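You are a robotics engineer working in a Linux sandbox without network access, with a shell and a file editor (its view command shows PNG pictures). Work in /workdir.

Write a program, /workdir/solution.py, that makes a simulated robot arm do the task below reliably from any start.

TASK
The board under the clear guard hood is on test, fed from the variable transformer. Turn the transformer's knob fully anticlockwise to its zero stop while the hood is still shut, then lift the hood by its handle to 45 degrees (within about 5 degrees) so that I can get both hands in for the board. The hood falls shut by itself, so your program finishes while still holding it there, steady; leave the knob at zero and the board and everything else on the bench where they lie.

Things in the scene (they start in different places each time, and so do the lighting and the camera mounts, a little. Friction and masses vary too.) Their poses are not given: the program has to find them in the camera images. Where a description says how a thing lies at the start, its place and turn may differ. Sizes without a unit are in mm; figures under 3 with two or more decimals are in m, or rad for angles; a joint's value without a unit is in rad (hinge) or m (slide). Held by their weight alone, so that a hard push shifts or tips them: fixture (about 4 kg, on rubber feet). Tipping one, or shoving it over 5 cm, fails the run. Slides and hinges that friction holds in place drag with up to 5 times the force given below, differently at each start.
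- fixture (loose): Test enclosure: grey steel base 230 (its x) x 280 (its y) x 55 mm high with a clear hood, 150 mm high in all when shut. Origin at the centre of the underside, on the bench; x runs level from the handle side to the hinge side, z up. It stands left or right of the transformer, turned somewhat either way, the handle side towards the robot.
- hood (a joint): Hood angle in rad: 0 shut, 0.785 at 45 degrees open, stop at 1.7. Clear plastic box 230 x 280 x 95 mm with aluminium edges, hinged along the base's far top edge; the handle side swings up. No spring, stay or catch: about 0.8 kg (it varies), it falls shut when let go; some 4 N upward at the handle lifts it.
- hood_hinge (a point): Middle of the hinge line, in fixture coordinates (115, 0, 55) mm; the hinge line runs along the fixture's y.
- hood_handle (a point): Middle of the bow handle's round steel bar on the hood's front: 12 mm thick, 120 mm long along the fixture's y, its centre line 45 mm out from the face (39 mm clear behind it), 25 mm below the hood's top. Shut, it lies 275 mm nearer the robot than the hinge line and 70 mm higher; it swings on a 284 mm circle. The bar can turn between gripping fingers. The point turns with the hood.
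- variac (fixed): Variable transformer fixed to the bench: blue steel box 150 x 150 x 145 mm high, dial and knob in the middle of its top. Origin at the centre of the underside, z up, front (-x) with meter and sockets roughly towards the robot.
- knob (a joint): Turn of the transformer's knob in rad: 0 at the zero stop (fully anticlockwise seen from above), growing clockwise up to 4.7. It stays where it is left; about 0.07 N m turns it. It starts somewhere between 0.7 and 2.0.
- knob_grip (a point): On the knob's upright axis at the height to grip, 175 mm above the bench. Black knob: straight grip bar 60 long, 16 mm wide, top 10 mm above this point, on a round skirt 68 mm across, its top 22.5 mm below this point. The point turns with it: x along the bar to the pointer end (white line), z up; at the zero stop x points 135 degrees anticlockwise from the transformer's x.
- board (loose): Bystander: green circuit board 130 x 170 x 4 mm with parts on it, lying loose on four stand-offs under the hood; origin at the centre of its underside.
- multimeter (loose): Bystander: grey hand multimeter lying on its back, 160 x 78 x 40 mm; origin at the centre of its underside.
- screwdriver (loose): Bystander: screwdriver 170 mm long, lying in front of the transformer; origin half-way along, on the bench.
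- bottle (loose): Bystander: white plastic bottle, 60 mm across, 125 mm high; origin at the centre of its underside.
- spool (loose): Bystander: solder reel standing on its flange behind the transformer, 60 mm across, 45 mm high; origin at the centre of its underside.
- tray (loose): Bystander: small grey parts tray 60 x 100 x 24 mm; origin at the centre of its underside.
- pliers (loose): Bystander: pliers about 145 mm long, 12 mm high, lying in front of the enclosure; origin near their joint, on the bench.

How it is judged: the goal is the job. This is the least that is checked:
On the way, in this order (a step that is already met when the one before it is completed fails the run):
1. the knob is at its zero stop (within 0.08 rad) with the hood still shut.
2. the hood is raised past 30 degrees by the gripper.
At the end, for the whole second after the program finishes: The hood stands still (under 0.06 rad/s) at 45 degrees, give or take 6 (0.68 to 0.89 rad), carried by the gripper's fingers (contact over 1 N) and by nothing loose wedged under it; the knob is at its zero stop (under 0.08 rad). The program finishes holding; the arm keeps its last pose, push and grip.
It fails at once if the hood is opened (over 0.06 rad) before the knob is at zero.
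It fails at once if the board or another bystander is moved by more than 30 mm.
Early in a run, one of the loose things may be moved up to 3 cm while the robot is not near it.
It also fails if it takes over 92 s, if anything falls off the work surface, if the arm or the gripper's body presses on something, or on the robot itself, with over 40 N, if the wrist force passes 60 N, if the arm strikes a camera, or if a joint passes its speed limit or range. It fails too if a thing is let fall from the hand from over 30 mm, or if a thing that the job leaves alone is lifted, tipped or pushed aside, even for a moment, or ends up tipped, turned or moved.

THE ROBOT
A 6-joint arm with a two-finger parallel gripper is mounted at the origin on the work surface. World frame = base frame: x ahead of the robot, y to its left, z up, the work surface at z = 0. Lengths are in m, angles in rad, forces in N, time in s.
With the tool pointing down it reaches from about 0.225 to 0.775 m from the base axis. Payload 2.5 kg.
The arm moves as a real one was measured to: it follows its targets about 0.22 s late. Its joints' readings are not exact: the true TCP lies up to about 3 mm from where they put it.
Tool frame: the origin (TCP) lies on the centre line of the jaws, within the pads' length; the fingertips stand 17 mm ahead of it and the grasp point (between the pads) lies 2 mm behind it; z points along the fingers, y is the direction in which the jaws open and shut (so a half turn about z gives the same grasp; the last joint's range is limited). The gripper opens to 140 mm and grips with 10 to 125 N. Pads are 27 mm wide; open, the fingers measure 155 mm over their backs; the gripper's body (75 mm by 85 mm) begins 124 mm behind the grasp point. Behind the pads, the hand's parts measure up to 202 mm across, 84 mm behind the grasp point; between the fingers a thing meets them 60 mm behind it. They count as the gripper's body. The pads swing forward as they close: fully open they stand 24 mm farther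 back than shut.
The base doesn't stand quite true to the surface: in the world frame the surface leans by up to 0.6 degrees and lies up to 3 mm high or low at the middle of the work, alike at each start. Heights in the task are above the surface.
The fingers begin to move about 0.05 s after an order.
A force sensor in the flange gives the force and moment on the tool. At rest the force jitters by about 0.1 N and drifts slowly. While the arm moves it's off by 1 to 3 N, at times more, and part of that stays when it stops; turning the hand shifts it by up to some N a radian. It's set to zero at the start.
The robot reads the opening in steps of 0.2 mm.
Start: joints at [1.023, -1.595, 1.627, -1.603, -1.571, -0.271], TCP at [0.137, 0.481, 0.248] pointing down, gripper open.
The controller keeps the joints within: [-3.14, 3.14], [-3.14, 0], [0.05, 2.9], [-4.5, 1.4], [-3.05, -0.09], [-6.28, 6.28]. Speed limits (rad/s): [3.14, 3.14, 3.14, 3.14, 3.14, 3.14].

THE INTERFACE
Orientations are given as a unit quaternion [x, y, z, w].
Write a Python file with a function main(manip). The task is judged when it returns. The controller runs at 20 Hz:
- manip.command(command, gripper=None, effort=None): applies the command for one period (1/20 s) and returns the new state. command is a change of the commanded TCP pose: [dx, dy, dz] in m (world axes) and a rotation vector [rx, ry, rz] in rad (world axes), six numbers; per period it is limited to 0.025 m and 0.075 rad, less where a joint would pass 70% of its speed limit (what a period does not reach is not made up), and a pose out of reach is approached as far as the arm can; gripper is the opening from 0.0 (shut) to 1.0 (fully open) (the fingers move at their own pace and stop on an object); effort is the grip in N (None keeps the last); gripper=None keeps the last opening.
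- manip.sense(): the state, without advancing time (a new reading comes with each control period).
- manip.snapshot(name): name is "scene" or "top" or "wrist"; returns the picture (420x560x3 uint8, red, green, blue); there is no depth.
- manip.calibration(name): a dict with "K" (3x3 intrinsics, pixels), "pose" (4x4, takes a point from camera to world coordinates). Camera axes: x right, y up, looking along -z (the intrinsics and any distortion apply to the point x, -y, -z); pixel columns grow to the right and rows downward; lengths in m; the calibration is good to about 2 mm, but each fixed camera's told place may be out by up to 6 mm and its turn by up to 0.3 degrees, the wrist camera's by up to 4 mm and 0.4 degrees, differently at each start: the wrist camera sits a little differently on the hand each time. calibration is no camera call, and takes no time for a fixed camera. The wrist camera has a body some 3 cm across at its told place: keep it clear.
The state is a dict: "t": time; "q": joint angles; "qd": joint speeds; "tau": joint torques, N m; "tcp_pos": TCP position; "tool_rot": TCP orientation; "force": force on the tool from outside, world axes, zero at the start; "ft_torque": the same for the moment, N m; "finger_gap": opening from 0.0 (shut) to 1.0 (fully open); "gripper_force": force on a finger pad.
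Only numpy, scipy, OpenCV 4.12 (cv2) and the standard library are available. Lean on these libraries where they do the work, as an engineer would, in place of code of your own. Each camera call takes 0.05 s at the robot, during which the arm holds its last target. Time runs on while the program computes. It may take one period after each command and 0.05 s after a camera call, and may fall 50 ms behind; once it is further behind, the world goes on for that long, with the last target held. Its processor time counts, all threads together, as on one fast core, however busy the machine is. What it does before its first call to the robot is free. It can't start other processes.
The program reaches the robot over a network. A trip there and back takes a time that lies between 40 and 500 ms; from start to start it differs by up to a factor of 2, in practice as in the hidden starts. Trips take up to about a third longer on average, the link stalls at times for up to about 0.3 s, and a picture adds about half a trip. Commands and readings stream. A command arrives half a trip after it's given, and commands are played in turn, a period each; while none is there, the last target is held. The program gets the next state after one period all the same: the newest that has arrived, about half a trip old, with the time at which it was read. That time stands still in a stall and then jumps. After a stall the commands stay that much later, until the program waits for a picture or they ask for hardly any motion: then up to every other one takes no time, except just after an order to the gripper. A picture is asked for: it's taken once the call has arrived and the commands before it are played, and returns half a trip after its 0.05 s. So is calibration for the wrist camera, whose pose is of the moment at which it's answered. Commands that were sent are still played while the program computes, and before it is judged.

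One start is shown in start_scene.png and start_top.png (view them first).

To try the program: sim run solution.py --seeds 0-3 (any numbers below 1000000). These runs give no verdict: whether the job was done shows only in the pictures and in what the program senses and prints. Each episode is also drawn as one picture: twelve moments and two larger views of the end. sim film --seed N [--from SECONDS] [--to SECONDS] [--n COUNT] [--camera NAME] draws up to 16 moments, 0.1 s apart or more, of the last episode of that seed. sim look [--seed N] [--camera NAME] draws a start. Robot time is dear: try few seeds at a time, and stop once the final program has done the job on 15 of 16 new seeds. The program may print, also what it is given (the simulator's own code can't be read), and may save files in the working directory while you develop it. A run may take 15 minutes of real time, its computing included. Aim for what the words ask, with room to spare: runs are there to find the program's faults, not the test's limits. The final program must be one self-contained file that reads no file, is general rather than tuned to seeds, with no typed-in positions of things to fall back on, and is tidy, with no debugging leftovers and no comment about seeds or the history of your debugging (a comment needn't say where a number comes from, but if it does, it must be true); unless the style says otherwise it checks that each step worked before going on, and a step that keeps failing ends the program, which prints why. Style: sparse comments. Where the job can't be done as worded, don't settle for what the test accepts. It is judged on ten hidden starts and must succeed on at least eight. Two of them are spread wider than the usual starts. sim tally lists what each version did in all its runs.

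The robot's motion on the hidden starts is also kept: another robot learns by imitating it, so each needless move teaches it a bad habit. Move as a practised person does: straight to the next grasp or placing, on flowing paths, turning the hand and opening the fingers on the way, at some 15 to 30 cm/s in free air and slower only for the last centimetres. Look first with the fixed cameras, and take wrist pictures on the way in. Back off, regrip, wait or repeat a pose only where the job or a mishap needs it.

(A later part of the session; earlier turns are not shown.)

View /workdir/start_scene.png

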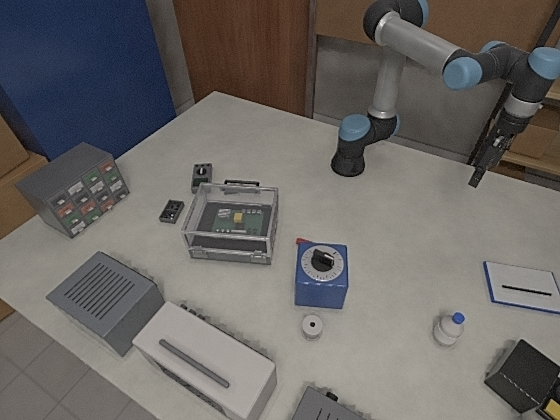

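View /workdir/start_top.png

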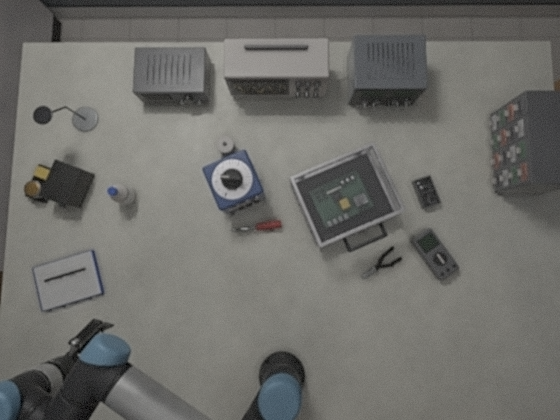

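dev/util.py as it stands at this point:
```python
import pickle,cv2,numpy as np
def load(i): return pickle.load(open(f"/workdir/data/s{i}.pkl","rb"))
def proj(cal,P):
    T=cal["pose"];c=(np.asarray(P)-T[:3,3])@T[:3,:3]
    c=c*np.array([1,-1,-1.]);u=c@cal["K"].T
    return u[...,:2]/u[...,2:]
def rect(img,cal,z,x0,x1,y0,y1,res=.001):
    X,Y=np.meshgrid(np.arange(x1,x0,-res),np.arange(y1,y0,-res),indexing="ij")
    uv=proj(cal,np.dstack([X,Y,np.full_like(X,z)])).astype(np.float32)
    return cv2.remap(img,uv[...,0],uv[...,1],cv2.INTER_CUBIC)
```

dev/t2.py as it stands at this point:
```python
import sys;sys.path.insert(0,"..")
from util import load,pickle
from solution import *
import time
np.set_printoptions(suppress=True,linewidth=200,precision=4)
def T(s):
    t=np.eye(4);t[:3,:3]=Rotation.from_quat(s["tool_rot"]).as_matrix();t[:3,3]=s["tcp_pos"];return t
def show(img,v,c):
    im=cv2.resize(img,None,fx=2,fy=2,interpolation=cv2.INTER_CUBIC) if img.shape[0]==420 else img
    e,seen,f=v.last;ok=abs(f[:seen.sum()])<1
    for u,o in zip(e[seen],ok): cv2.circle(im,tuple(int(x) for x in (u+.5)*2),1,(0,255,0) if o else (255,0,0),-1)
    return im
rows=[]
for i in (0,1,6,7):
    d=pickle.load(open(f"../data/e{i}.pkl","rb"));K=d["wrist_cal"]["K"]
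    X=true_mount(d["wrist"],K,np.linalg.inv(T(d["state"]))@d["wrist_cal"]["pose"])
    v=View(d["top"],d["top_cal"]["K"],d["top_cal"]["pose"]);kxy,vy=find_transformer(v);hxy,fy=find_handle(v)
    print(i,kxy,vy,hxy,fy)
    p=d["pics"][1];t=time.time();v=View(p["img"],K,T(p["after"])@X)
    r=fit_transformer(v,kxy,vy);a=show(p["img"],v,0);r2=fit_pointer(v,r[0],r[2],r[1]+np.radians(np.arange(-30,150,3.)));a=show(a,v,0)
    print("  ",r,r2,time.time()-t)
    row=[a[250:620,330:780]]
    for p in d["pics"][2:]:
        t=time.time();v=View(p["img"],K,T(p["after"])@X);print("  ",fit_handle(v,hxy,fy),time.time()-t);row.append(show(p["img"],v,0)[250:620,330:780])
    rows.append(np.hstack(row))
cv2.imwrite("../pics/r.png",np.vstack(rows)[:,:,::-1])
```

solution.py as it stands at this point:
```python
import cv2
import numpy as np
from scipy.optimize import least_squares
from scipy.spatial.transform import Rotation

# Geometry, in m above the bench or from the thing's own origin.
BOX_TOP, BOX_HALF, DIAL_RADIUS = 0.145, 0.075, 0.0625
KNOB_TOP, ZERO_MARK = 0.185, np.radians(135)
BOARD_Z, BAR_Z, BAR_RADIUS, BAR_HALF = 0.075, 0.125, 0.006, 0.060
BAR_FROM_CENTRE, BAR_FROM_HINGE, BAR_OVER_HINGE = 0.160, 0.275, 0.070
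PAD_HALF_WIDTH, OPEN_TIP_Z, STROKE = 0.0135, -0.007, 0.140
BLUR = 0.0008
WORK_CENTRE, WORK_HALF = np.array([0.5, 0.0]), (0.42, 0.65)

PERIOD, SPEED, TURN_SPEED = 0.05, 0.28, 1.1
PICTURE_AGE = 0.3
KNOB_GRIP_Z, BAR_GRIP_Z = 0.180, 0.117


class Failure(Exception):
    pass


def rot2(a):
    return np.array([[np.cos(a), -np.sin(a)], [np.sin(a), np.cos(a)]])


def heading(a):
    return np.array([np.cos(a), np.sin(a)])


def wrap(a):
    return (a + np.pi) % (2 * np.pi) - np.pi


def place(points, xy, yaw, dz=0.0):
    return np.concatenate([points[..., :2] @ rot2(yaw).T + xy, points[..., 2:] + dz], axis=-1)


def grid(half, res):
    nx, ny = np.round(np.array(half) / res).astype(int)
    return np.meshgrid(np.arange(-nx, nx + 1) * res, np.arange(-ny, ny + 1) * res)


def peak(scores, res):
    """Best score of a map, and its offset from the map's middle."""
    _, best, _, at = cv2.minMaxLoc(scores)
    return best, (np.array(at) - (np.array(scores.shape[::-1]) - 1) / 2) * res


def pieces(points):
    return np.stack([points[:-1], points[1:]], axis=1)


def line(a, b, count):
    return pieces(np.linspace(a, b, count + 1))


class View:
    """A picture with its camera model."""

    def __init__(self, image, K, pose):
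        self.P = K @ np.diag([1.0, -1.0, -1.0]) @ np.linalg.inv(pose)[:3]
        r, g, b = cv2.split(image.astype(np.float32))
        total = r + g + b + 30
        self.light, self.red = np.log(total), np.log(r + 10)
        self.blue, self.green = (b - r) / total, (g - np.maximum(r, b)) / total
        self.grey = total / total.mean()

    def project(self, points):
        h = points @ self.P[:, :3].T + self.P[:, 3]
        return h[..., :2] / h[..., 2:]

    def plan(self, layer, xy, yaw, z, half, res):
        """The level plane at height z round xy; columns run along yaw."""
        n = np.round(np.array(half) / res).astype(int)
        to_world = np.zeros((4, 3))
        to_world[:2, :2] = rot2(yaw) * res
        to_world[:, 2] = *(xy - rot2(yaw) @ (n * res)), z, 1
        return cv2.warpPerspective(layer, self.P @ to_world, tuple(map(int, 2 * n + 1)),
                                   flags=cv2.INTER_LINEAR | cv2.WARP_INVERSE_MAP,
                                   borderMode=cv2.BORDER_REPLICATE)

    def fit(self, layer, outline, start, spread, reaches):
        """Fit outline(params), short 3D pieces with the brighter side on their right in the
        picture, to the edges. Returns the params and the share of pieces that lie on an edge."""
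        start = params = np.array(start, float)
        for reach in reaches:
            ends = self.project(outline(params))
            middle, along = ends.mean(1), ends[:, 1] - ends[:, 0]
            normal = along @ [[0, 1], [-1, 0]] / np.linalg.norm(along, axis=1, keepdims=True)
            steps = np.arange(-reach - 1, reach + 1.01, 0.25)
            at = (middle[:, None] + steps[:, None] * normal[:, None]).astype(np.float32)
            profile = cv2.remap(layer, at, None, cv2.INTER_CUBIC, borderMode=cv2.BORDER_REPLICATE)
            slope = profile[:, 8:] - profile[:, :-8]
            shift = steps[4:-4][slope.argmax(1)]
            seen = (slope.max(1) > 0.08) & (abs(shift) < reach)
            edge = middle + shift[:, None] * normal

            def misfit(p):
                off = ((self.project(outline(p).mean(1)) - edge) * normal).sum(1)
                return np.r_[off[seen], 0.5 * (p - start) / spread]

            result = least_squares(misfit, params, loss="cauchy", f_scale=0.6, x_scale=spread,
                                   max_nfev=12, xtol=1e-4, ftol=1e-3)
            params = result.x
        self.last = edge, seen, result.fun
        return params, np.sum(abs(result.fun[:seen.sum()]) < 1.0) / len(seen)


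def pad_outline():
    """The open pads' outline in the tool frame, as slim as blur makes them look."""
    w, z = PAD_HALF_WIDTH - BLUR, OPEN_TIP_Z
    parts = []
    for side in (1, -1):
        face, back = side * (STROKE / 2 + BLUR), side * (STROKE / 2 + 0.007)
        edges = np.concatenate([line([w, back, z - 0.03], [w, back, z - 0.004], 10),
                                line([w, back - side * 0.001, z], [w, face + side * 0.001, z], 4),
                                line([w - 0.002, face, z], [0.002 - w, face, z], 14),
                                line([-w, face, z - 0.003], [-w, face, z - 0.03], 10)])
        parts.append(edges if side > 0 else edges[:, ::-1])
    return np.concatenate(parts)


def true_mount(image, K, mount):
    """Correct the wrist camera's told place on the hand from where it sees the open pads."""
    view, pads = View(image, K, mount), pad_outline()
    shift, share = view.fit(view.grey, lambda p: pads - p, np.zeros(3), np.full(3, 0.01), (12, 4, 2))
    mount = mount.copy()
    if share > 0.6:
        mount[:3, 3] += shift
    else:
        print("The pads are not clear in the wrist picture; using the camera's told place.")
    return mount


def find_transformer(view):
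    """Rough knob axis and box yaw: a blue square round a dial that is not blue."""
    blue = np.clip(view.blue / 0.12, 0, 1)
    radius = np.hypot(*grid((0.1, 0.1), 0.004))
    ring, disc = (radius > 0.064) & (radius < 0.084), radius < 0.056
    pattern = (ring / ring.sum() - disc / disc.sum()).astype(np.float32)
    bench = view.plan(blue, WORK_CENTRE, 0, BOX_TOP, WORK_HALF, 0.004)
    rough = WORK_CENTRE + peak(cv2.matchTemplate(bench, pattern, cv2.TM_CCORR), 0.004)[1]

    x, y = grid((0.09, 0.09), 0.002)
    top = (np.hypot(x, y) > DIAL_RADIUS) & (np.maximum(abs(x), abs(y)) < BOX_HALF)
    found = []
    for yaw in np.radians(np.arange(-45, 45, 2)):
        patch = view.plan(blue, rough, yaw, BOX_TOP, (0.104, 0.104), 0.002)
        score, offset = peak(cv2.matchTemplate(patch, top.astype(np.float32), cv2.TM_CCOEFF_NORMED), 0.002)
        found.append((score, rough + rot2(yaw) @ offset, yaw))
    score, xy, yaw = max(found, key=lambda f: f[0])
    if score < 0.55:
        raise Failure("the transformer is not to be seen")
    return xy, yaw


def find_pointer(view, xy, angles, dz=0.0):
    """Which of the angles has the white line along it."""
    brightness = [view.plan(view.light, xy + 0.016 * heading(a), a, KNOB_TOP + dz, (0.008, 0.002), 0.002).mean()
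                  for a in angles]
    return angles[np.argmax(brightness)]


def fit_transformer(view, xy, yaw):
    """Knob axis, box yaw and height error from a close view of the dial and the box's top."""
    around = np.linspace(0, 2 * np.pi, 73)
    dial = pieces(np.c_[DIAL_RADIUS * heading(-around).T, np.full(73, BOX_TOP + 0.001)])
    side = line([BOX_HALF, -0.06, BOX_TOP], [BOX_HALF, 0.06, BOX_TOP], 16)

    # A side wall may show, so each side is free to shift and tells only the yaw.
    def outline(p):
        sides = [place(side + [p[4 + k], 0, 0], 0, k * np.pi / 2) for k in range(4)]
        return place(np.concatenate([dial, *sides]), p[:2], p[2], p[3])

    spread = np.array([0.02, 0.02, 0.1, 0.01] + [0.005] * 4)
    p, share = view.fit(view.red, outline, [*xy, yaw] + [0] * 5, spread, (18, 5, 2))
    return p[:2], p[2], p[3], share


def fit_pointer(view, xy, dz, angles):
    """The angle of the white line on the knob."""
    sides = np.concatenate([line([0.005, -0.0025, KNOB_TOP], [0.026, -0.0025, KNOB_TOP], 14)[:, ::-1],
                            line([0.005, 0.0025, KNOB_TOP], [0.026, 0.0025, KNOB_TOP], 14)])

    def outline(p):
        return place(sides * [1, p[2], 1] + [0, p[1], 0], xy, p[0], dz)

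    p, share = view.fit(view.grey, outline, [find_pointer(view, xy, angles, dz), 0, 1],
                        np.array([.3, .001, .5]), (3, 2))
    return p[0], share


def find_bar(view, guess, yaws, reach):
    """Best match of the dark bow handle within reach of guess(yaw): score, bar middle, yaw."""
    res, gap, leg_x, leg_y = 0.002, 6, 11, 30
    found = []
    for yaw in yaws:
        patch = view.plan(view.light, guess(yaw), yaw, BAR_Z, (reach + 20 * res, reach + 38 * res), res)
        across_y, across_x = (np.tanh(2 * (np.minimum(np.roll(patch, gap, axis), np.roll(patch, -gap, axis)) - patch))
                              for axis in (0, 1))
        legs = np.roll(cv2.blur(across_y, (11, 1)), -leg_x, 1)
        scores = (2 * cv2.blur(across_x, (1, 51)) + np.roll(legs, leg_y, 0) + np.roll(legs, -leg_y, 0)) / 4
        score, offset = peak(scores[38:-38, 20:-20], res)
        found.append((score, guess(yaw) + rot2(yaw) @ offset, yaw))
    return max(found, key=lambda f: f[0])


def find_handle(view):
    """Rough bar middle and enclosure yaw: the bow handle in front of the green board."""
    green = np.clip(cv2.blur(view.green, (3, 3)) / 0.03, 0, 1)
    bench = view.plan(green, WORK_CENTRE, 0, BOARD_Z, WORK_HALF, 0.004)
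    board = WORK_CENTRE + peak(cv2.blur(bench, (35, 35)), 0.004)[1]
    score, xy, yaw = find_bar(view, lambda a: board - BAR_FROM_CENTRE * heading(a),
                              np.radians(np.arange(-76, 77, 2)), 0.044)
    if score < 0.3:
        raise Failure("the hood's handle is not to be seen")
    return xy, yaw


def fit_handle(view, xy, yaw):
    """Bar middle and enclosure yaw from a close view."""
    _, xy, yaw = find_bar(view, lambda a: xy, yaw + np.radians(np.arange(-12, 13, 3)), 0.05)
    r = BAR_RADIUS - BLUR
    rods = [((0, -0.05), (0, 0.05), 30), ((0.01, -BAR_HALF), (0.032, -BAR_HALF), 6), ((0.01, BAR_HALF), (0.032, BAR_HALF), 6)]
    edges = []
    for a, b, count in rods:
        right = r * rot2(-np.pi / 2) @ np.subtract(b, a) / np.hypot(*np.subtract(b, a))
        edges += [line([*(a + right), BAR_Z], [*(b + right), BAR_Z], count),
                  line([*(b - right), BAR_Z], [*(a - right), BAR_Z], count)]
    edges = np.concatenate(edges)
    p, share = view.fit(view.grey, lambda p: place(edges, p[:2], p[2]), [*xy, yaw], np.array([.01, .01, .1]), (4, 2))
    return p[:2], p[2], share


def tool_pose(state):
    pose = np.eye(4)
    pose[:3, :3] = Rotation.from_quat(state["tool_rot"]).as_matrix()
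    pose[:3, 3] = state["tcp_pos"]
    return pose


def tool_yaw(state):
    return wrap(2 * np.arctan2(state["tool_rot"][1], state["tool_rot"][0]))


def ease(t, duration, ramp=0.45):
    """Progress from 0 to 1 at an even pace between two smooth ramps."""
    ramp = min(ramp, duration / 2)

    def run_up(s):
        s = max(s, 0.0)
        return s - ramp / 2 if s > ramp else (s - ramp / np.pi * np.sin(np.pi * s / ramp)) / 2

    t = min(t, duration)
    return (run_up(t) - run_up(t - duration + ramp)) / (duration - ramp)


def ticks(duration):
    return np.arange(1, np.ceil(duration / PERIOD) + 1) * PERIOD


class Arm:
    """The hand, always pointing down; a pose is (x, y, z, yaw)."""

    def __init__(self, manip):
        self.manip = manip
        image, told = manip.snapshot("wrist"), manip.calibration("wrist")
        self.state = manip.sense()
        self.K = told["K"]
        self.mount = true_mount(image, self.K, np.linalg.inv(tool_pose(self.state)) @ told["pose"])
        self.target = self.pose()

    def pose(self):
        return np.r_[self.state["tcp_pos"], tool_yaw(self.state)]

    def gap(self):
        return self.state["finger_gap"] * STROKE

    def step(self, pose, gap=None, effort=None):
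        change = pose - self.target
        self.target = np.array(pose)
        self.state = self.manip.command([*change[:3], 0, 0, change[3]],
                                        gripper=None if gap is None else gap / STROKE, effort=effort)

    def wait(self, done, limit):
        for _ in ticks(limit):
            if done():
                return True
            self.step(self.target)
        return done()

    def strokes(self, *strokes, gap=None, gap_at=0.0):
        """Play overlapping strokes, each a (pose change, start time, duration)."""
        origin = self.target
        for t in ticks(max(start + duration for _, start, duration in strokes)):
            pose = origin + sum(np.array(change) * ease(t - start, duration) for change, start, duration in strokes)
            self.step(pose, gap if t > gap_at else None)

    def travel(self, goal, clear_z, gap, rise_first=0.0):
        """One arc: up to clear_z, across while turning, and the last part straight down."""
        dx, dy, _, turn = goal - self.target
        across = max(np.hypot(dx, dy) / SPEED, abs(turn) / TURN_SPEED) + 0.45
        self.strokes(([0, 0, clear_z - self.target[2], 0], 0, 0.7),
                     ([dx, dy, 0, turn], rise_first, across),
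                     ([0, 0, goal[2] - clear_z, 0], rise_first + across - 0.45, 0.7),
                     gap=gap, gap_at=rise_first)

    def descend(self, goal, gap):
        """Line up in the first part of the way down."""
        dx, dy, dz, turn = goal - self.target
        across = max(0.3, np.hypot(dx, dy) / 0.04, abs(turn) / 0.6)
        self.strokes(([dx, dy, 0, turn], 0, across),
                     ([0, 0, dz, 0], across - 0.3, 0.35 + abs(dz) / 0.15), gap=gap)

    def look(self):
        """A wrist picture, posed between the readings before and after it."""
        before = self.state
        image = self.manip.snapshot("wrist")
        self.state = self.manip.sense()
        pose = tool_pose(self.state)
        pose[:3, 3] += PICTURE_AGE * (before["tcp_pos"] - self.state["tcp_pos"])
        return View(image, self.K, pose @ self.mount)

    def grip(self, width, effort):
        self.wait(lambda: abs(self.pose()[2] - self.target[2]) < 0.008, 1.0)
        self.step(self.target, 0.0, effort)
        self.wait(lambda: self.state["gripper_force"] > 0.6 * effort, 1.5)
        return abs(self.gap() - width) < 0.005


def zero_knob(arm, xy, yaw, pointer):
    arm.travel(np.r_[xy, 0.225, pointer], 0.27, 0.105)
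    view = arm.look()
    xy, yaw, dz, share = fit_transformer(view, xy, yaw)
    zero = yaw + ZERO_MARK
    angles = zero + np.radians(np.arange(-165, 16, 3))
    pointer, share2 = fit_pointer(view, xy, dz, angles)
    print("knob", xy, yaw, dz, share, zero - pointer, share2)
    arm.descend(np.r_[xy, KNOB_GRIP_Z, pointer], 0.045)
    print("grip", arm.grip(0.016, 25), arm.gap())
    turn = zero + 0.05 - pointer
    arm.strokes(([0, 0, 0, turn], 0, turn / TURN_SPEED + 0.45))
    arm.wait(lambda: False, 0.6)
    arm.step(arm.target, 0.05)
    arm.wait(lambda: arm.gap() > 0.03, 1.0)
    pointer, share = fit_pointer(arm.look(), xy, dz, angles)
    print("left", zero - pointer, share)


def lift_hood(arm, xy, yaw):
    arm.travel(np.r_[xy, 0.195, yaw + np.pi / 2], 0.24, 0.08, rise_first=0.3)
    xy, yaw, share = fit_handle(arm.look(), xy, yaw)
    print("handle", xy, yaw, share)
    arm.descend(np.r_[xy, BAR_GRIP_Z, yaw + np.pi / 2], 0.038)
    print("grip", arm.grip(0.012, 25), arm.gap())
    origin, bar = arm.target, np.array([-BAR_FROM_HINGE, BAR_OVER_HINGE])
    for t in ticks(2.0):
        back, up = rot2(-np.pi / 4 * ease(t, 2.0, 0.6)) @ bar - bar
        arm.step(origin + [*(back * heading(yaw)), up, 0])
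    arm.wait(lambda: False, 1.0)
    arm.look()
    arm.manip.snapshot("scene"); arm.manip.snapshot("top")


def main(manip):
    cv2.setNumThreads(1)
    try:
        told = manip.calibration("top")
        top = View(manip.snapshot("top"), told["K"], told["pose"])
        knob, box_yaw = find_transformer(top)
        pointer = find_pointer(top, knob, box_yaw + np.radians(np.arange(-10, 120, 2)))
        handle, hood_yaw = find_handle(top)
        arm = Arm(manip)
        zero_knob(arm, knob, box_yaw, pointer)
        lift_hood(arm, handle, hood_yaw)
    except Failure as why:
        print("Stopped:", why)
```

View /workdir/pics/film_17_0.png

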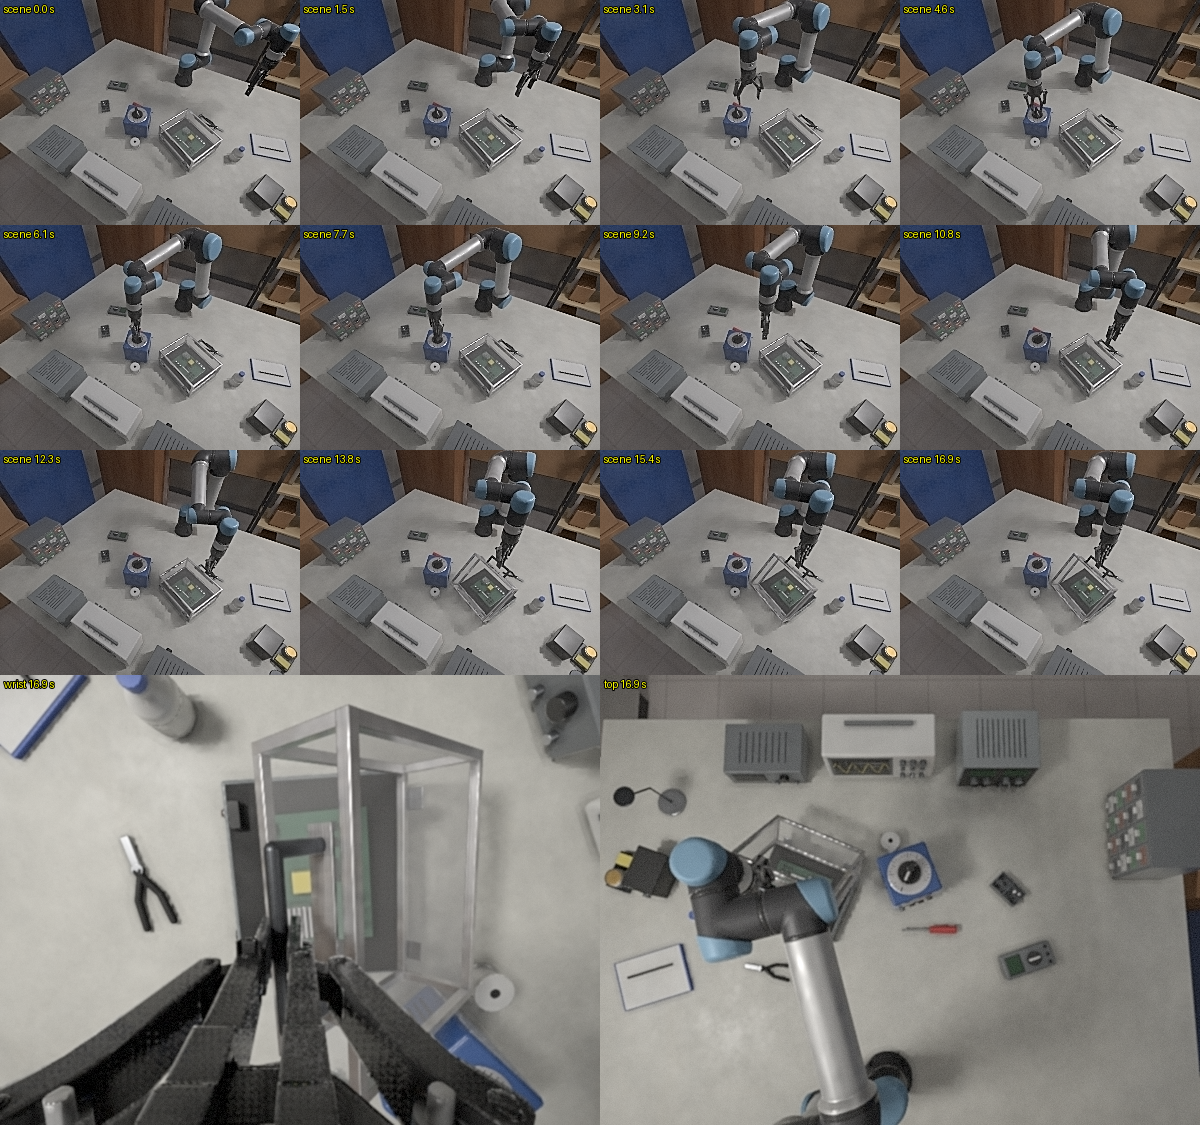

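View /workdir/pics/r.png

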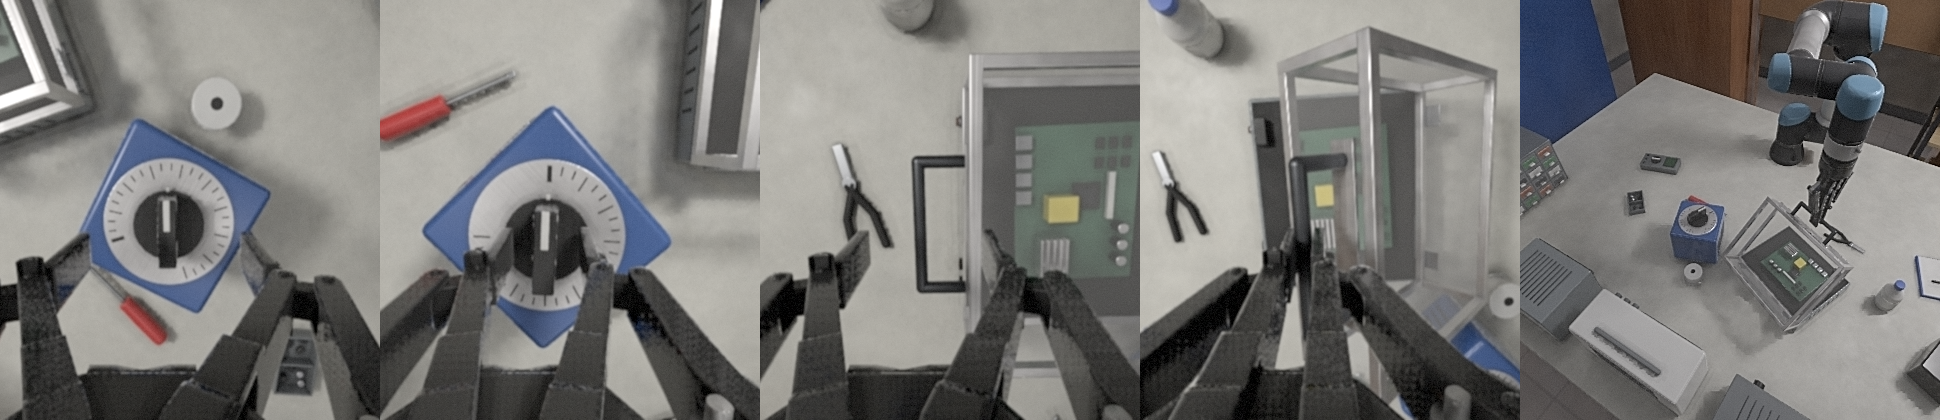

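```bash
cd /workdir; cat > solution.py <<'E'
"""Turn the transformer's knob to its zero stop, then lift the guard hood to 45 degrees and hold it."""
import cv2
import numpy as np
from scipy.optimize import least_squares
from scipy.spatial.transform import Rotation

# Lengths in m, heights above the bench.
BOX_TOP, BOX_HALF, DIAL_RADIUS = 0.145, 0.075, 0.0625
KNOB_TOP, KNOB_WIDTH, KNOB_GRIP_Z = 0.185, 0.016, 0.180
BOARD_Z, BAR_Z, BAR_RADIUS, BAR_HALF, BAR_GRIP_Z = 0.075, 0.125, 0.006, 0.060, 0.117
BAR_FROM_CENTRE, BAR_FROM_HINGE, BAR_OVER_HINGE = 0.160, 0.275, 0.070
PAD_HALF_WIDTH, OPEN_TIP_Z, STROKE = 0.0135, -0.007, 0.140
BLUR = 0.0008  # dark things look this much slimmer on each side in wrist pictures
WORK_CENTRE, WORK_HALF = np.array([0.5, 0.0]), (0.42, 0.65)

ZERO_MARK, HOOD_ANGLE = np.radians(135), np.radians(45)
PERIOD, SPEED, TURN_SPEED, RAMP = 0.05, 0.28, 1.1, 0.45
PICTURE_AGE = 0.3  # share of a camera call that is left when its picture is taken
TRIES = 3


class Failure(Exception):
    pass


def rot2(a):
    return np.array([[np.cos(a), -np.sin(a)], [np.sin(a), np.cos(a)]])


def heading(a):
    return np.array([np.cos(a), np.sin(a)])


def wrap(a):
    return (a + np.pi) % (2 * np.pi) - np.pi


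def place(points, xy, yaw, dz=0.0):
    return np.concatenate([points[..., :2] @ rot2(yaw).T + xy, points[..., 2:] + dz], axis=-1)


def grid(half, res):
    nx, ny = np.round(np.array(half) / res).astype(int)
    return np.meshgrid(np.arange(-nx, nx + 1) * res, np.arange(-ny, ny + 1) * res)


def peak(scores, res):
    """Best score of a map, and its offset from the map's middle."""
    _, best, _, at = cv2.minMaxLoc(scores)
    return best, (np.array(at) - (np.array(scores.shape[::-1]) - 1) / 2) * res


def pieces(points):
    return np.stack([points[:-1], points[1:]], axis=1)


def line(a, b, count):
    return pieces(np.linspace(a, b, count + 1))


class View:
    """A picture with its camera model."""

    def __init__(self, image, K, pose):
        self.P = K @ np.diag([1.0, -1.0, -1.0]) @ np.linalg.inv(pose)[:3]
        r, g, b = cv2.split(image.astype(np.float32))
        total = r + g + b + 30
        self.grey, self.light, self.red = total / total.mean(), np.log(total), np.log(r + 10)
        self.blue, self.green = (b - r) / total, (g - np.maximum(r, b)) / total

    def project(self, points):
        h = points @ self.P[:, :3].T + self.P[:, 3]
        return h[..., :2] / h[..., 2:]

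    def plan(self, layer, xy, yaw, z, half, res):
        """The level plane at height z round xy; the column number grows along yaw."""
        n = np.round(np.array(half) / res).astype(int)
        to_world = np.zeros((4, 3))
        to_world[:2, :2] = rot2(yaw) * res
        to_world[:, 2] = *(xy - rot2(yaw) @ (n * res)), z, 1
        return cv2.warpPerspective(layer, self.P @ to_world, tuple(map(int, 2 * n + 1)),
                                   flags=cv2.INTER_LINEAR | cv2.WARP_INVERSE_MAP,
                                   borderMode=cv2.BORDER_REPLICATE)

    def fit(self, layer, outline, start, spread, reaches):
        """Fit outline(params), short 3D pieces with the brighter side on their right, to the edges
        within each reach (pixels) in turn. Returns the params and the share of pieces on an edge."""
        start = params = np.array(start, float)
        spread = np.array(spread)
        for reach in reaches:
            ends = self.project(outline(params))
            middle, along = ends.mean(1), ends[:, 1] - ends[:, 0]
            normal = along @ [[0, 1], [-1, 0]] / np.linalg.norm(along, axis=1, keepdims=True)
            steps = np.arange(-reach - 1, reach + 1.01, 0.25)
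            at = (middle[:, None] + steps[:, None] * normal[:, None]).astype(np.float32)
            profile = cv2.remap(layer, at, None, cv2.INTER_CUBIC, borderMode=cv2.BORDER_REPLICATE)
            slope = profile[:, 8:] - profile[:, :-8]
            shift = steps[4:-4][slope.argmax(1)]
            seen = (slope.max(1) > 0.08) & (abs(shift) < reach)
            edge = middle + shift[:, None] * normal

            def misfit(change):
                centres = outline(params + change * spread).mean(1)
                off = ((self.project(centres) - edge) * normal).sum(1)
                return np.r_[off[seen], 0.5 * ((params - start) / spread + change)]

            result = least_squares(misfit, np.zeros(len(start)), loss="cauchy",
                                   f_scale=max(0.6, reach / 5), max_nfev=20, ftol=1e-3)
            params = params + result.x * spread
        return params, np.sum(abs(result.fun[:seen.sum()]) < 1.0) / len(seen)


def pad_outline():
    """The open pads' outline in the tool frame."""
    w, z = PAD_HALF_WIDTH - BLUR, OPEN_TIP_Z
    parts = []
    for side in (1, -1):
        face, back = side * (STROKE / 2 + BLUR), side * (STROKE / 2 + 0.007)
        edges = np.concatenate([line([w, back, z - 0.03], [w, back, z - 0.004], 10),
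                                line([w, back - side * 0.001, z], [w, face + side * 0.001, z], 4),
                                line([w - 0.002, face, z], [0.002 - w, face, z], 14),
                                line([-w, face, z - 0.003], [-w, face, z - 0.03], 10)])
        parts.append(edges if side > 0 else edges[:, ::-1])
    return np.concatenate(parts)


def true_mount(image, K, mount):
    """Correct the wrist camera's told place on the hand from where it sees the open pads."""
    view, pads = View(image, K, mount), pad_outline()
    shift, share = view.fit(view.grey, lambda p: pads - p, np.zeros(3), [0.01] * 3, (12, 4, 2))
    mount = mount.copy()
    if share > 0.6:
        mount[:3, 3] += shift
    else:
        print("The pads are not clear in the wrist picture; using the camera's told place.")
    return mount


def find_transformer(view):
    """Rough knob axis and box yaw (to a quarter turn): a blue square round a dial that is not blue."""
    blue = np.clip(view.blue / 0.12, 0, 1)
    radius = np.hypot(*grid((0.1, 0.1), 0.004))
    ring, disc = (radius > 0.064) & (radius < 0.084), radius < 0.056
    pattern = (ring / ring.sum() - disc / disc.sum()).astype(np.float32)
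    bench = view.plan(blue, WORK_CENTRE, 0, BOX_TOP, WORK_HALF, 0.004)
    rough = WORK_CENTRE + peak(cv2.matchTemplate(bench, pattern, cv2.TM_CCORR), 0.004)[1]

    x, y = grid((0.09, 0.09), 0.002)
    top = ((np.hypot(x, y) > DIAL_RADIUS) & (np.maximum(abs(x), abs(y)) < BOX_HALF)).astype(np.float32)
    found = []
    for yaw in np.radians(np.arange(-45, 45, 2)):
        patch = view.plan(blue, rough, yaw, BOX_TOP, (0.104, 0.104), 0.002)
        score, offset = peak(cv2.matchTemplate(patch, top, cv2.TM_CCOEFF_NORMED), 0.002)
        found.append((score, rough + rot2(yaw) @ offset, yaw))
    score, xy, yaw = max(found, key=lambda f: f[0])
    if score < 0.55:
        raise Failure("the transformer is not to be seen")
    return xy, yaw


def fit_transformer(view, xy, yaw):
    """Knob axis, box yaw, height error and fit share from a close view of the box's top."""
    around = np.linspace(2 * np.pi, 0, 73)
    dial = pieces(np.c_[DIAL_RADIUS * heading(around).T, np.full(len(around), BOX_TOP + 0.001)])
    side = line([BOX_HALF, -0.06, BOX_TOP], [BOX_HALF, 0.06, BOX_TOP], 16)

    # A side wall may show, so each side is free to shift and tells only the yaw.
    def outline(p):
        sides = [place(side + [p[4 + k], 0, 0], 0, k * np.pi / 2) for k in range(4)]
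        return place(np.concatenate([dial, *sides]), p[:2], p[2], p[3])

    xy = view.fit(np.clip(-5 * view.blue, -1, 0), lambda p: place(dial, p, 0), xy, [0.02] * 2, (24, 8))[0]
    p, share = view.fit(view.red, outline, [*xy, yaw] + [0] * 5, [0.01, 0.01, 0.1, 0.01] + [0.005] * 4, (6, 2))
    return p[:2], p[2], p[3], share


def spoke_contrast(view, xy, angle, radius, z, half_length, beside):
    """How much brighter a short radial line is than the surface on both sides of it."""
    patch = view.plan(view.grey, xy + radius * heading(angle), angle, z, (half_length, beside), beside / 4)
    across = patch.mean(1)
    return across[3:6].mean() - (across[0] + across[-1]) / 2


def find_zero(view, xy, yaw, dz):
    """The direction of the dial's bold zero mark, which points at one of the box's corners."""
    corners = [a + ZERO_MARK for a in yaw + np.pi / 2 * np.arange(-1, 2) if abs(a) < np.radians(80)]
    return min(corners, key=lambda a: spoke_contrast(view, xy, a, 0.052, BOX_TOP + 0.001 + dz, 0.004, 0.004))


def find_pointer(view, xy, angles, dz=0.0):
    return max(angles, key=lambda a: spoke_contrast(view, xy, a, 0.016, KNOB_TOP + dz, 0.009, 0.007))


def fit_pointer(view, xy, dz, zero):
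    """The direction of the knob's white line, and the fit share."""
    sides = np.concatenate([line([0.026, -0.0025, KNOB_TOP], [0.005, -0.0025, KNOB_TOP], 14),
                            line([0.005, 0.0025, KNOB_TOP], [0.026, 0.0025, KNOB_TOP], 14)])
    rough = find_pointer(view, xy, zero + np.radians(np.arange(-180, 16, 3)), dz)
    p, share = view.fit(view.grey, lambda p: place(sides * [1, p[2], 1] + [0, p[1], 0], xy, p[0], dz),
                        [rough, 0, 1], [0.3, 0.001, 0.5], (4, 2))
    return p[0], share


def find_bar(view, guess, yaws, reach):
    """Best match of the dark bow handle within reach of guess(yaw): score, bar middle, yaw."""
    res = 0.002
    beside, leg_x, leg_y, rim_x, rim_y = 6, 11, 30, 20, 38  # in cells of res
    found = []
    for yaw in yaws:
        patch = view.plan(view.light, guess(yaw), yaw, BAR_Z, (reach + rim_x * res, reach + rim_y * res), res)
        patch = cv2.blur(patch, (3, 3))
        leg, bar = (np.tanh(2 * (np.minimum(np.roll(patch, beside, axis), np.roll(patch, -beside, axis)) - patch))
                    for axis in (0, 1))
        leg, bar = np.roll(cv2.blur(leg, (11, 3)), -leg_x, 1), cv2.blur(bar, (3, 51))
        scores = (2 * bar + np.roll(leg, leg_y, 0) + np.roll(leg, -leg_y, 0)) / 4
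        score, offset = peak(scores[rim_y:-rim_y, rim_x:-rim_x], res)
        found.append((score, guess(yaw) + rot2(yaw) @ offset, yaw))
    return max(found, key=lambda f: f[0])


def find_handle(view):
    """Rough bar middle and enclosure yaw: the bow handle in front of the green board."""
    green = np.clip(cv2.blur(view.green, (3, 3)) / 0.03, 0, 1)
    bench = view.plan(green, WORK_CENTRE, 0, BOARD_Z, WORK_HALF, 0.004)
    board = WORK_CENTRE + peak(cv2.blur(bench, (35, 35)), 0.004)[1]
    score, xy, yaw = find_bar(view, lambda a: board - BAR_FROM_CENTRE * heading(a),
                              np.radians(np.arange(-76, 77, 2)), 0.05)
    if score < 0.3:
        raise Failure("the hood's handle is not to be seen")
    return xy, yaw


def rod_outline(a, b, count):
    along = np.subtract(b, a)
    right = (BAR_RADIUS - BLUR) * rot2(-np.pi / 2) @ along / np.linalg.norm(along)
    return np.concatenate([line([*(a + right), BAR_Z], [*(b + right), BAR_Z], count),
                           line([*(b - right), BAR_Z], [*(a - right), BAR_Z], count)])


def fit_handle(view, xy, yaw):
    """Bar middle, enclosure yaw and fit share from a close view."""
    _, middle, yaw = find_bar(view, lambda a: xy, yaw + np.radians(np.arange(-20, 21, 2)), 0.05)
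    bar = rod_outline((0, -0.05), (0, 0.05), 30)
    legs = np.concatenate([rod_outline((0.01, y), (0.032, y), 6) for y in (-BAR_HALF, BAR_HALF)])

    # The legs' spacing is left free, as it looks different with any error in height.
    def outline(p):
        return place(np.concatenate([bar, legs * [1, p[3], 1]]), p[:2], p[2])

    p, share = view.fit(view.grey, outline, [*middle, yaw, 1], [0.01, 0.01, 0.1, 0.03], (7, 3, 2))
    return p[:2], p[2], share


def tool_pose(state):
    pose = np.eye(4)
    pose[:3, :3] = Rotation.from_quat(state["tool_rot"]).as_matrix()
    pose[:3, 3] = state["tcp_pos"]
    return pose


def ease(t, duration, ramp_in=RAMP, ramp_out=RAMP):
    """Progress from 0 to 1, at an even pace between two smooth ramps."""
    def run_up(s, ramp):
        s = max(s, 0.0)
        return s - ramp / 2 if s > ramp else (s - ramp / np.pi * np.sin(np.pi * s / ramp)) / 2

    squeeze = min(1.0, duration / (ramp_in + ramp_out))
    ramp_in, ramp_out, t = ramp_in * squeeze, ramp_out * squeeze, min(t, duration)
    covered = run_up(t, ramp_in) - run_up(t - duration + ramp_out, ramp_out)
    return covered / (duration - (ramp_in + ramp_out) / 2)


def ticks(duration):
    return np.arange(1, np.ceil(duration / PERIOD - 1e-6) + 1) * PERIOD


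class Arm:
    """The hand, always pointing down; a pose is (x, y, z, yaw)."""

    def __init__(self, manip):
        self.manip = manip
        image, told = manip.snapshot("wrist"), manip.calibration("wrist")
        self.state = manip.sense()
        tool = tool_pose(self.state)
        self.K = told["K"]
        self.mount = true_mount(image, self.K, np.linalg.inv(tool) @ told["pose"])
        self.target = np.r_[tool[:3, 3], np.arctan2(tool[1, 0], tool[0, 0])]
        self.tare()

    def tare(self):
        self.unloaded = self.state

    def force(self):
        return self.state["force"] - self.unloaded["force"]

    def twist(self):
        return self.state["ft_torque"][2] - self.unloaded["ft_torque"][2]

    def gap(self):
        return self.state["finger_gap"] * STROKE

    def holds(self, width):
        return abs(self.gap() - width) < 0.005 and self.state["gripper_force"] > 5

    def step(self, pose, gap=None, effort=None):
        change = pose - self.target
        self.target = pose
        self.state = self.manip.command([*change[:3], 0, 0, change[3]],
                                        gripper=None if gap is None else gap / STROKE, effort=effort)

    def give(self, slack):
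        """One period's yielding to the part of the outside force that exceeds slack."""
        force = self.force()
        excess = force * max(0.0, 1 - slack / (np.linalg.norm(force) + 1e-9))
        return np.r_[1.2e-5 * excess, 0]

    def wait(self, done, limit):
        for _ in ticks(limit):
            if done():
                return True
            self.step(self.target)
        return done()

    def play(self, *strokes, gap=None, gap_at=0.0, stop=lambda: False):
        """Play overlapping strokes, each (pose change, start, duration, ramps...). False if stopped."""
        origin = self.target
        for t in ticks(max(stroke[1] + stroke[2] for stroke in strokes)):
            moved = sum(np.array(change) * ease(t - start, *timing) for change, start, *timing in strokes)
            self.step(origin + moved, gap if t > gap_at else None)
            if stop():
                return False
        return True

    def travel(self, goal, clear_z, gap, rise_first=0.0):
        """One arc: up to clear_z, across while turning, and down to the goal, still sinking on arrival."""
        dx, dy, _, turn = goal - self.target
        across = max(np.hypot(dx, dy) / SPEED, abs(turn) / TURN_SPEED) + RAMP
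        self.play(([0, 0, clear_z - self.target[2], 0], 0, 0.65),
                  ([dx, dy, 0, turn], rise_first, across),
                  ([0, 0, goal[2] - clear_z, 0], rise_first + across - 0.35, 0.6, 0.4, 0.05),
                  gap=gap, gap_at=rise_first)

    def look(self):
        """A wrist picture, posed between the readings before and after it."""
        before = self.state
        image = self.manip.snapshot("wrist")
        self.state = self.manip.sense()
        pose = tool_pose(self.state)
        pose[:3, 3] += PICTURE_AGE * (before["tcp_pos"] - self.state["tcp_pos"])
        return View(image, self.K, pose @ self.mount)

    def grasp(self, goal, gap, width, effort):
        """Line up on the first part of the way down, then close. True if it holds a thing of that width."""
        def blocked():
            return self.force()[2] > 12

        self.tare()
        dx, dy, dz, turn = goal - self.target
        across = max(0.25, np.hypot(dx, dy) / 0.05, abs(turn) / 0.6)
        self.play(([dx, dy, 0, turn], 0, across),
                  ([0, 0, dz, 0], across - 0.25, 0.22 + abs(dz) / 0.14, 0.1, 0.35), gap=gap, stop=blocked)
        arrived = self.wait(lambda: blocked() or self.state["tcp_pos"][2] < goal[2] + 0.005, 2.0)
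        if blocked() or not arrived:
            self.step(self.target + [0, 0, 0.02, 0])
            return False
        self.tare()
        self.step(self.target, 0.0, effort)
        return self.wait(lambda: self.holds(width), 1.5)

    def release(self, gap):
        self.step(self.target, gap)
        if not self.wait(lambda: self.gap() > 0.6 * gap, 2.0):
            raise Failure("the fingers do not open")


def turn_to_stop(arm, zero):
    """Turn the held knob to a little past its zero mark, and on slowly until the stop is felt."""
    def at_stop():
        return arm.twist() < -0.6

    turn = zero + 0.035 - arm.target[3]
    duration = abs(turn) / TURN_SPEED + RAMP
    for t in ticks(duration):
        arm.step(arm.target + [0, 0, 0, turn * (ease(t, duration) - ease(t - PERIOD, duration))] + arm.give(18))
        if arm.twist() < -1.2:
            return True
    if arm.wait(at_stop, 0.6):
        return True
    return not arm.play(([0, 0, 0, 0.15], 0, 1.2, 0.1, 0.1), stop=at_stop) or arm.wait(at_stop, 0.6)


def zero_knob(arm, xy, yaw, pointer):
    for attempt in range(TRIES):
        arm.travel(np.r_[xy, 0.225, pointer], 0.275, 0.11, rise_first=0.4 if attempt else 0.0)
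        view = arm.look()
        axis, box_yaw, dz, box_share = fit_transformer(view, xy, yaw)
        zero = find_zero(view, axis, box_yaw, dz)
        seen, share = fit_pointer(view, axis, dz, zero)
        if min(box_share, share) < 0.6:
            why = "the dial is not clear in the wrist picture"
        else:
            xy, yaw, pointer = axis, box_yaw, seen
            gripped = arm.grasp(np.r_[xy, KNOB_GRIP_Z, pointer], 0.046, KNOB_WIDTH, 25)
            felt_stop = gripped and turn_to_stop(arm, zero)
            arm.release(0.05)
            why = "the fingers missed the knob"
            if gripped:
                pointer, share = fit_pointer(arm.look(), xy, dz, zero)
                if abs(zero - pointer) < 0.05 and (felt_stop or share > 0.6):
                    print(f"Knob turned {pointer - seen:.2f} rad; it reads {zero - pointer:.3f} rad.")
                    return
                why = f"the knob reads {zero - pointer:.2f} rad after the turn"
        print(f"Knob, try {attempt + 1}: {why}.")
    raise Failure(f"{why}; the hood stays shut")


def swing_hood(arm, yaw):
    """Carry the bar along its circle. Returns the hood's angle, or None if the bar is lost."""
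    def on_circle(angle):
        forward, up = rot2(-angle) @ [-BAR_FROM_HINGE, BAR_OVER_HINGE]
        return np.array([*(forward * heading(yaw)), up, 0])

    hinge, duration = arm.target - on_circle(0), 1.9
    for t in ticks(duration):
        hinge += arm.give(6)
        arm.step(hinge + on_circle(HOOD_ANGLE * ease(t, duration, 0.5, 0.7)))
        if not arm.holds(2 * BAR_RADIUS):
            return None
        if np.linalg.norm(arm.force()) > 45:
            raise Failure("the hood does not give")
    arm.wait(lambda: np.linalg.norm(arm.state["tcp_pos"] - arm.target[:3]) < 0.004
             and abs(arm.state["qd"]).max() < 0.01, 1.5)
    if not arm.holds(2 * BAR_RADIUS):
        return None
    arm_of_bar = arm.state["tcp_pos"] - hinge[:3]
    return np.arctan2(arm_of_bar[2], -arm_of_bar[:2] @ heading(yaw)) - np.arctan2(BAR_OVER_HINGE, BAR_FROM_HINGE)


def lift_hood(arm, xy, yaw):
    for attempt in range(TRIES):
        arm.travel(np.r_[xy, 0.195, yaw + np.pi / 2], max(0.245, arm.target[2]), 0.085, rise_first=0.3)
        middle, hood_yaw, share = fit_handle(arm.look(), xy, yaw)
        if share > 0.4:
            xy, yaw = middle, hood_yaw
        if share < 0.65:
            why = "the handle is not clear in the wrist picture"
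        elif not arm.grasp(np.r_[xy, BAR_GRIP_Z, yaw + np.pi / 2], 0.038, 2 * BAR_RADIUS, 20):
            why = "the fingers missed the handle"
            arm.release(0.038)
        else:
            angle = swing_hood(arm, yaw)
            if angle is None:
                why = "the handle slipped out"
            elif abs(angle - HOOD_ANGLE) > np.radians(4):
                raise Failure(f"the hood got to {np.degrees(angle):.0f} degrees only")
            else:
                print(f"Holding the hood at {np.degrees(angle):.1f} degrees.")
                return
        print(f"Hood, try {attempt + 1}: {why}.")
    raise Failure(why)


def survey(manip):
    """Rough places of the knob (axis, box yaw, pointer) and the handle (middle, yaw)."""
    told = manip.calibration("top")
    for attempt in range(TRIES):
        view = View(manip.snapshot("top"), told["K"], told["pose"])
        try:
            xy, yaw = find_transformer(view)
            pointer = find_pointer(view, xy, np.radians(np.arange(-50, 160, 3)))
            return (xy, yaw, pointer), find_handle(view)
        except Failure:
            if attempt == TRIES - 1:
                raise


def main(manip):
    cv2.setNumThreads(1)
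    try:
        knob, handle = survey(manip)
        arm = Arm(manip)
        zero_knob(arm, *knob)
        lift_hood(arm, *handle)
    except Failure as why:
        print(f"Stopped: {why}.")
E
cd dev; cat > t2.py <<'E'
import sys;sys.path.insert(0,"..")
from util import load,pickle
from solution import *
import time
np.set_printoptions(suppress=True,linewidth=200,precision=4)
T=tool_pose
f=lambda r:np.hstack(r)
for i in range(12):
    d=load(i);v=View(d["top"],d["top_cal"]["K"],d["top_cal"]["pose"]);xy,yaw=find_transformer(v)
    X=np.linalg.inv(T(d["state"]))@d["wrist_cal"]["pose"]
    print(i,xy,np.degrees([yaw,find_pointer(v,xy,np.radians(np.arange(-50,160,3)))]).round(),f(find_handle(v)),(true_mount(d["wrist"],d["wrist_cal"]["K"],X)-X)[:3,3]*1e3)
for i in (0,1,6,7):
    d=pickle.load(open(f"../data/e{i}.pkl","rb"));K=d["wrist_cal"]["K"]
    X=true_mount(d["wrist"],K,np.linalg.inv(T(d["state"]))@d["wrist_cal"]["pose"])
    v=View(d["top"],d["top_cal"]["K"],d["top_cal"]["pose"]);kxy,vy=find_transformer(v);hxy,fy=find_handle(v)
    print(i,kxy,vy,hxy,fy)
    for p in d["pics"][:2]:
        t=time.time();v=View(p["img"],K,T(p["after"])@X)
        r=fit_transformer(v,kxy,vy);z=find_zero(v,r[0],r[1],r[2]);r2=fit_pointer(v,r[0],r[2],z)
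        print("  ",f(r),z-r[1],f(r2),round(time.time()-t,3),p["before"]["tcp_pos"][2]-p["after"]["tcp_pos"][2],np.array([spoke_contrast(v,r[0],r[1]+ZERO_MARK+k*np.pi/2,.052,.146+r[2],.004,.004) for k in range(4)]))
    for p in d["pics"][2:]:
        t=time.time();v=View(p["img"],K,T(p["after"])@X);print("  ",f(fit_handle(v,hxy,fy)),round(time.time()-t,3))
    if i==0:
        p=pickle.load(open("../data/r0.pkl","rb"))["pics"][4];v=View(p["img"],K,T(p["after"])@X);print(" r0",f(fit_handle(v,hxy,fy)))
E
python3 t2.py
```

```text
0 [ 0.6007 -0.0659] [19. 46.] [ 0.4097  0.3279 -0.384 ] [ 1.7311 -2.4681  1.6946]
1 [0.5677 0.238 ] [-9. 52.] [ 0.4521 -0.1911  0.5585] [0.94   1.217  0.9466]
2 [ 0.5053 -0.301 ] [-25.  19.] [ 0.4699  0.1447 -0.6981] [ 2.145  -2.1848 -0.5282]
3 [0.55   0.1442] [-7. 34.] [ 0.3858 -0.2131  0.4189] [-0.882  -1.413   2.4886]
4 [ 0.514  -0.2839] [-3. 34.] [ 0.434   0.2573 -0.1047] [-1.764  -1.7767 -2.3297]
5 [0.5322 0.322 ] [ 5. 73.] [ 0.4303 -0.1452  0.4538] [-3.6955 -2.4153 -1.2967]
6 [ 0.5705 -0.2136] [-13.  58.] [ 0.4435  0.2249 -0.3142] [-0.4449 -2.6892  3.3059]
7 [0.586  0.2162] [-7. 85.] [ 0.4284 -0.1416  0.0349] [-0.4208 -0.6417  1.6437]
8 [ 0.5911 -0.2253] [-27.  10.] [ 0.4599  0.2419 -0.2094] [ 0.1479 -0.2414  1.1802]
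9 [0.5988 0.2255] [19. 49.] [ 0.4806 -0.1465  0.384 ] [-0.9632 -3.1899  0.8942]
10 [ 0.548 -0.2  ] [-3. 67.] [ 0.4936  0.1976 -0.5236] [ 1.4818  1.1129 -1.4801]
11 [ 0.5384 -0.1668] [-37.  40.] [ 0.4045  0.3373 -0.3491] [ 2.1859 -3.0772 -1.3838]
0 [ 0.6007 -0.0659] 0.33161255787892263 [0.4097 0.3279] -0.3839724354387525
   [ 0.5972 -0.0647  0.3608 -0.0064  0.9118] 2.356194490192345 [0.8623 1.    ] 0.028 0.014380914753504725 [-0.5906 -0.194  -0.2321 -0.2101]
   [ 0.5976 -0.0648  0.36    0.0011  0.8971] 2.356194490192345 [0.861 1.   ] 0.022 0.00010582549416188192 [-0.5648 -0.2131 -0.244  -0.2358]
   [ 0.4028  0.3288 -0.3949  1.    ] 0.013
   [ 0.4032  0.3287 -0.3946  0.9286] 0.012
 r0 [ 0.4033  0.3297 -0.3968  1.    ]
1 [0.5677 0.238 ] -0.15707963267948966 [ 0.4521 -0.1911] 0.5585053606381855
   [ 0.5721  0.2339 -0.1657 -0.0066  0.9265] 2.356194490192345 [0.8009 1.    ] 0.024 0.013672214386990955 [-0.5319 -0.12   -0.0469 -0.1531]
   [ 0.5725  0.234  -0.1657  0.0008  0.9265] 2.356194490192345 [0.8036 1.    ] 0.026 0.00010568271793121031 [-0.5586 -0.1253 -0.1202 -0.1493]
   [ 0.4576 -0.1999  0.5673  0.9286] 0.013
   [ 0.4573 -0.1991  0.5669  0.8929] 0.013
6 [ 0.5705 -0.2136] -0.22689280275926285 [0.4435 0.2249] -0.3141592653589793
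   [ 0.5727 -0.2116 -0.237  -0.0062  0.9485] 2.356194490192345 [1.0665 1.    ] 0.028 0.01323865295404314 [-0.5455 -0.1642 -0.1052 -0.1994]
   [ 0.573  -0.2118 -0.2386  0.0015  0.9412] 2.356194490192345 [1.0537 1.    ] 0.024 8.370017866454749e-05 [-0.5483 -0.1414 -0.0984 -0.187 ]
   [ 0.4464  0.2282 -0.3144  0.9286] 0.013
   [ 0.4466  0.2284 -0.3222  0.8333] 0.014
7 [0.586  0.2162] -0.12217304763960307 [ 0.4284 -0.1416] 0.03490658503988659
   [ 0.5899  0.2216 -0.1177 -0.007   0.9338] 2.356194490192345 [1.5293 1.    ] 0.025 0.01621302817646192 [-0.6073 -0.2056 -0.1851 -0.2261]
   [ 0.5901  0.2217 -0.1206  0.0014  0.9118] 2.356194490192345 [1.5329 1.    ] 0.023 9.473829140582701e-05 [-0.5967 -0.1726 -0.1453 -0.2331]
   [ 0.432  -0.1401  0.0283  1.    ] 0.013
   [ 0.4319 -0.1401  0.0285  0.881 ] 0.013
```

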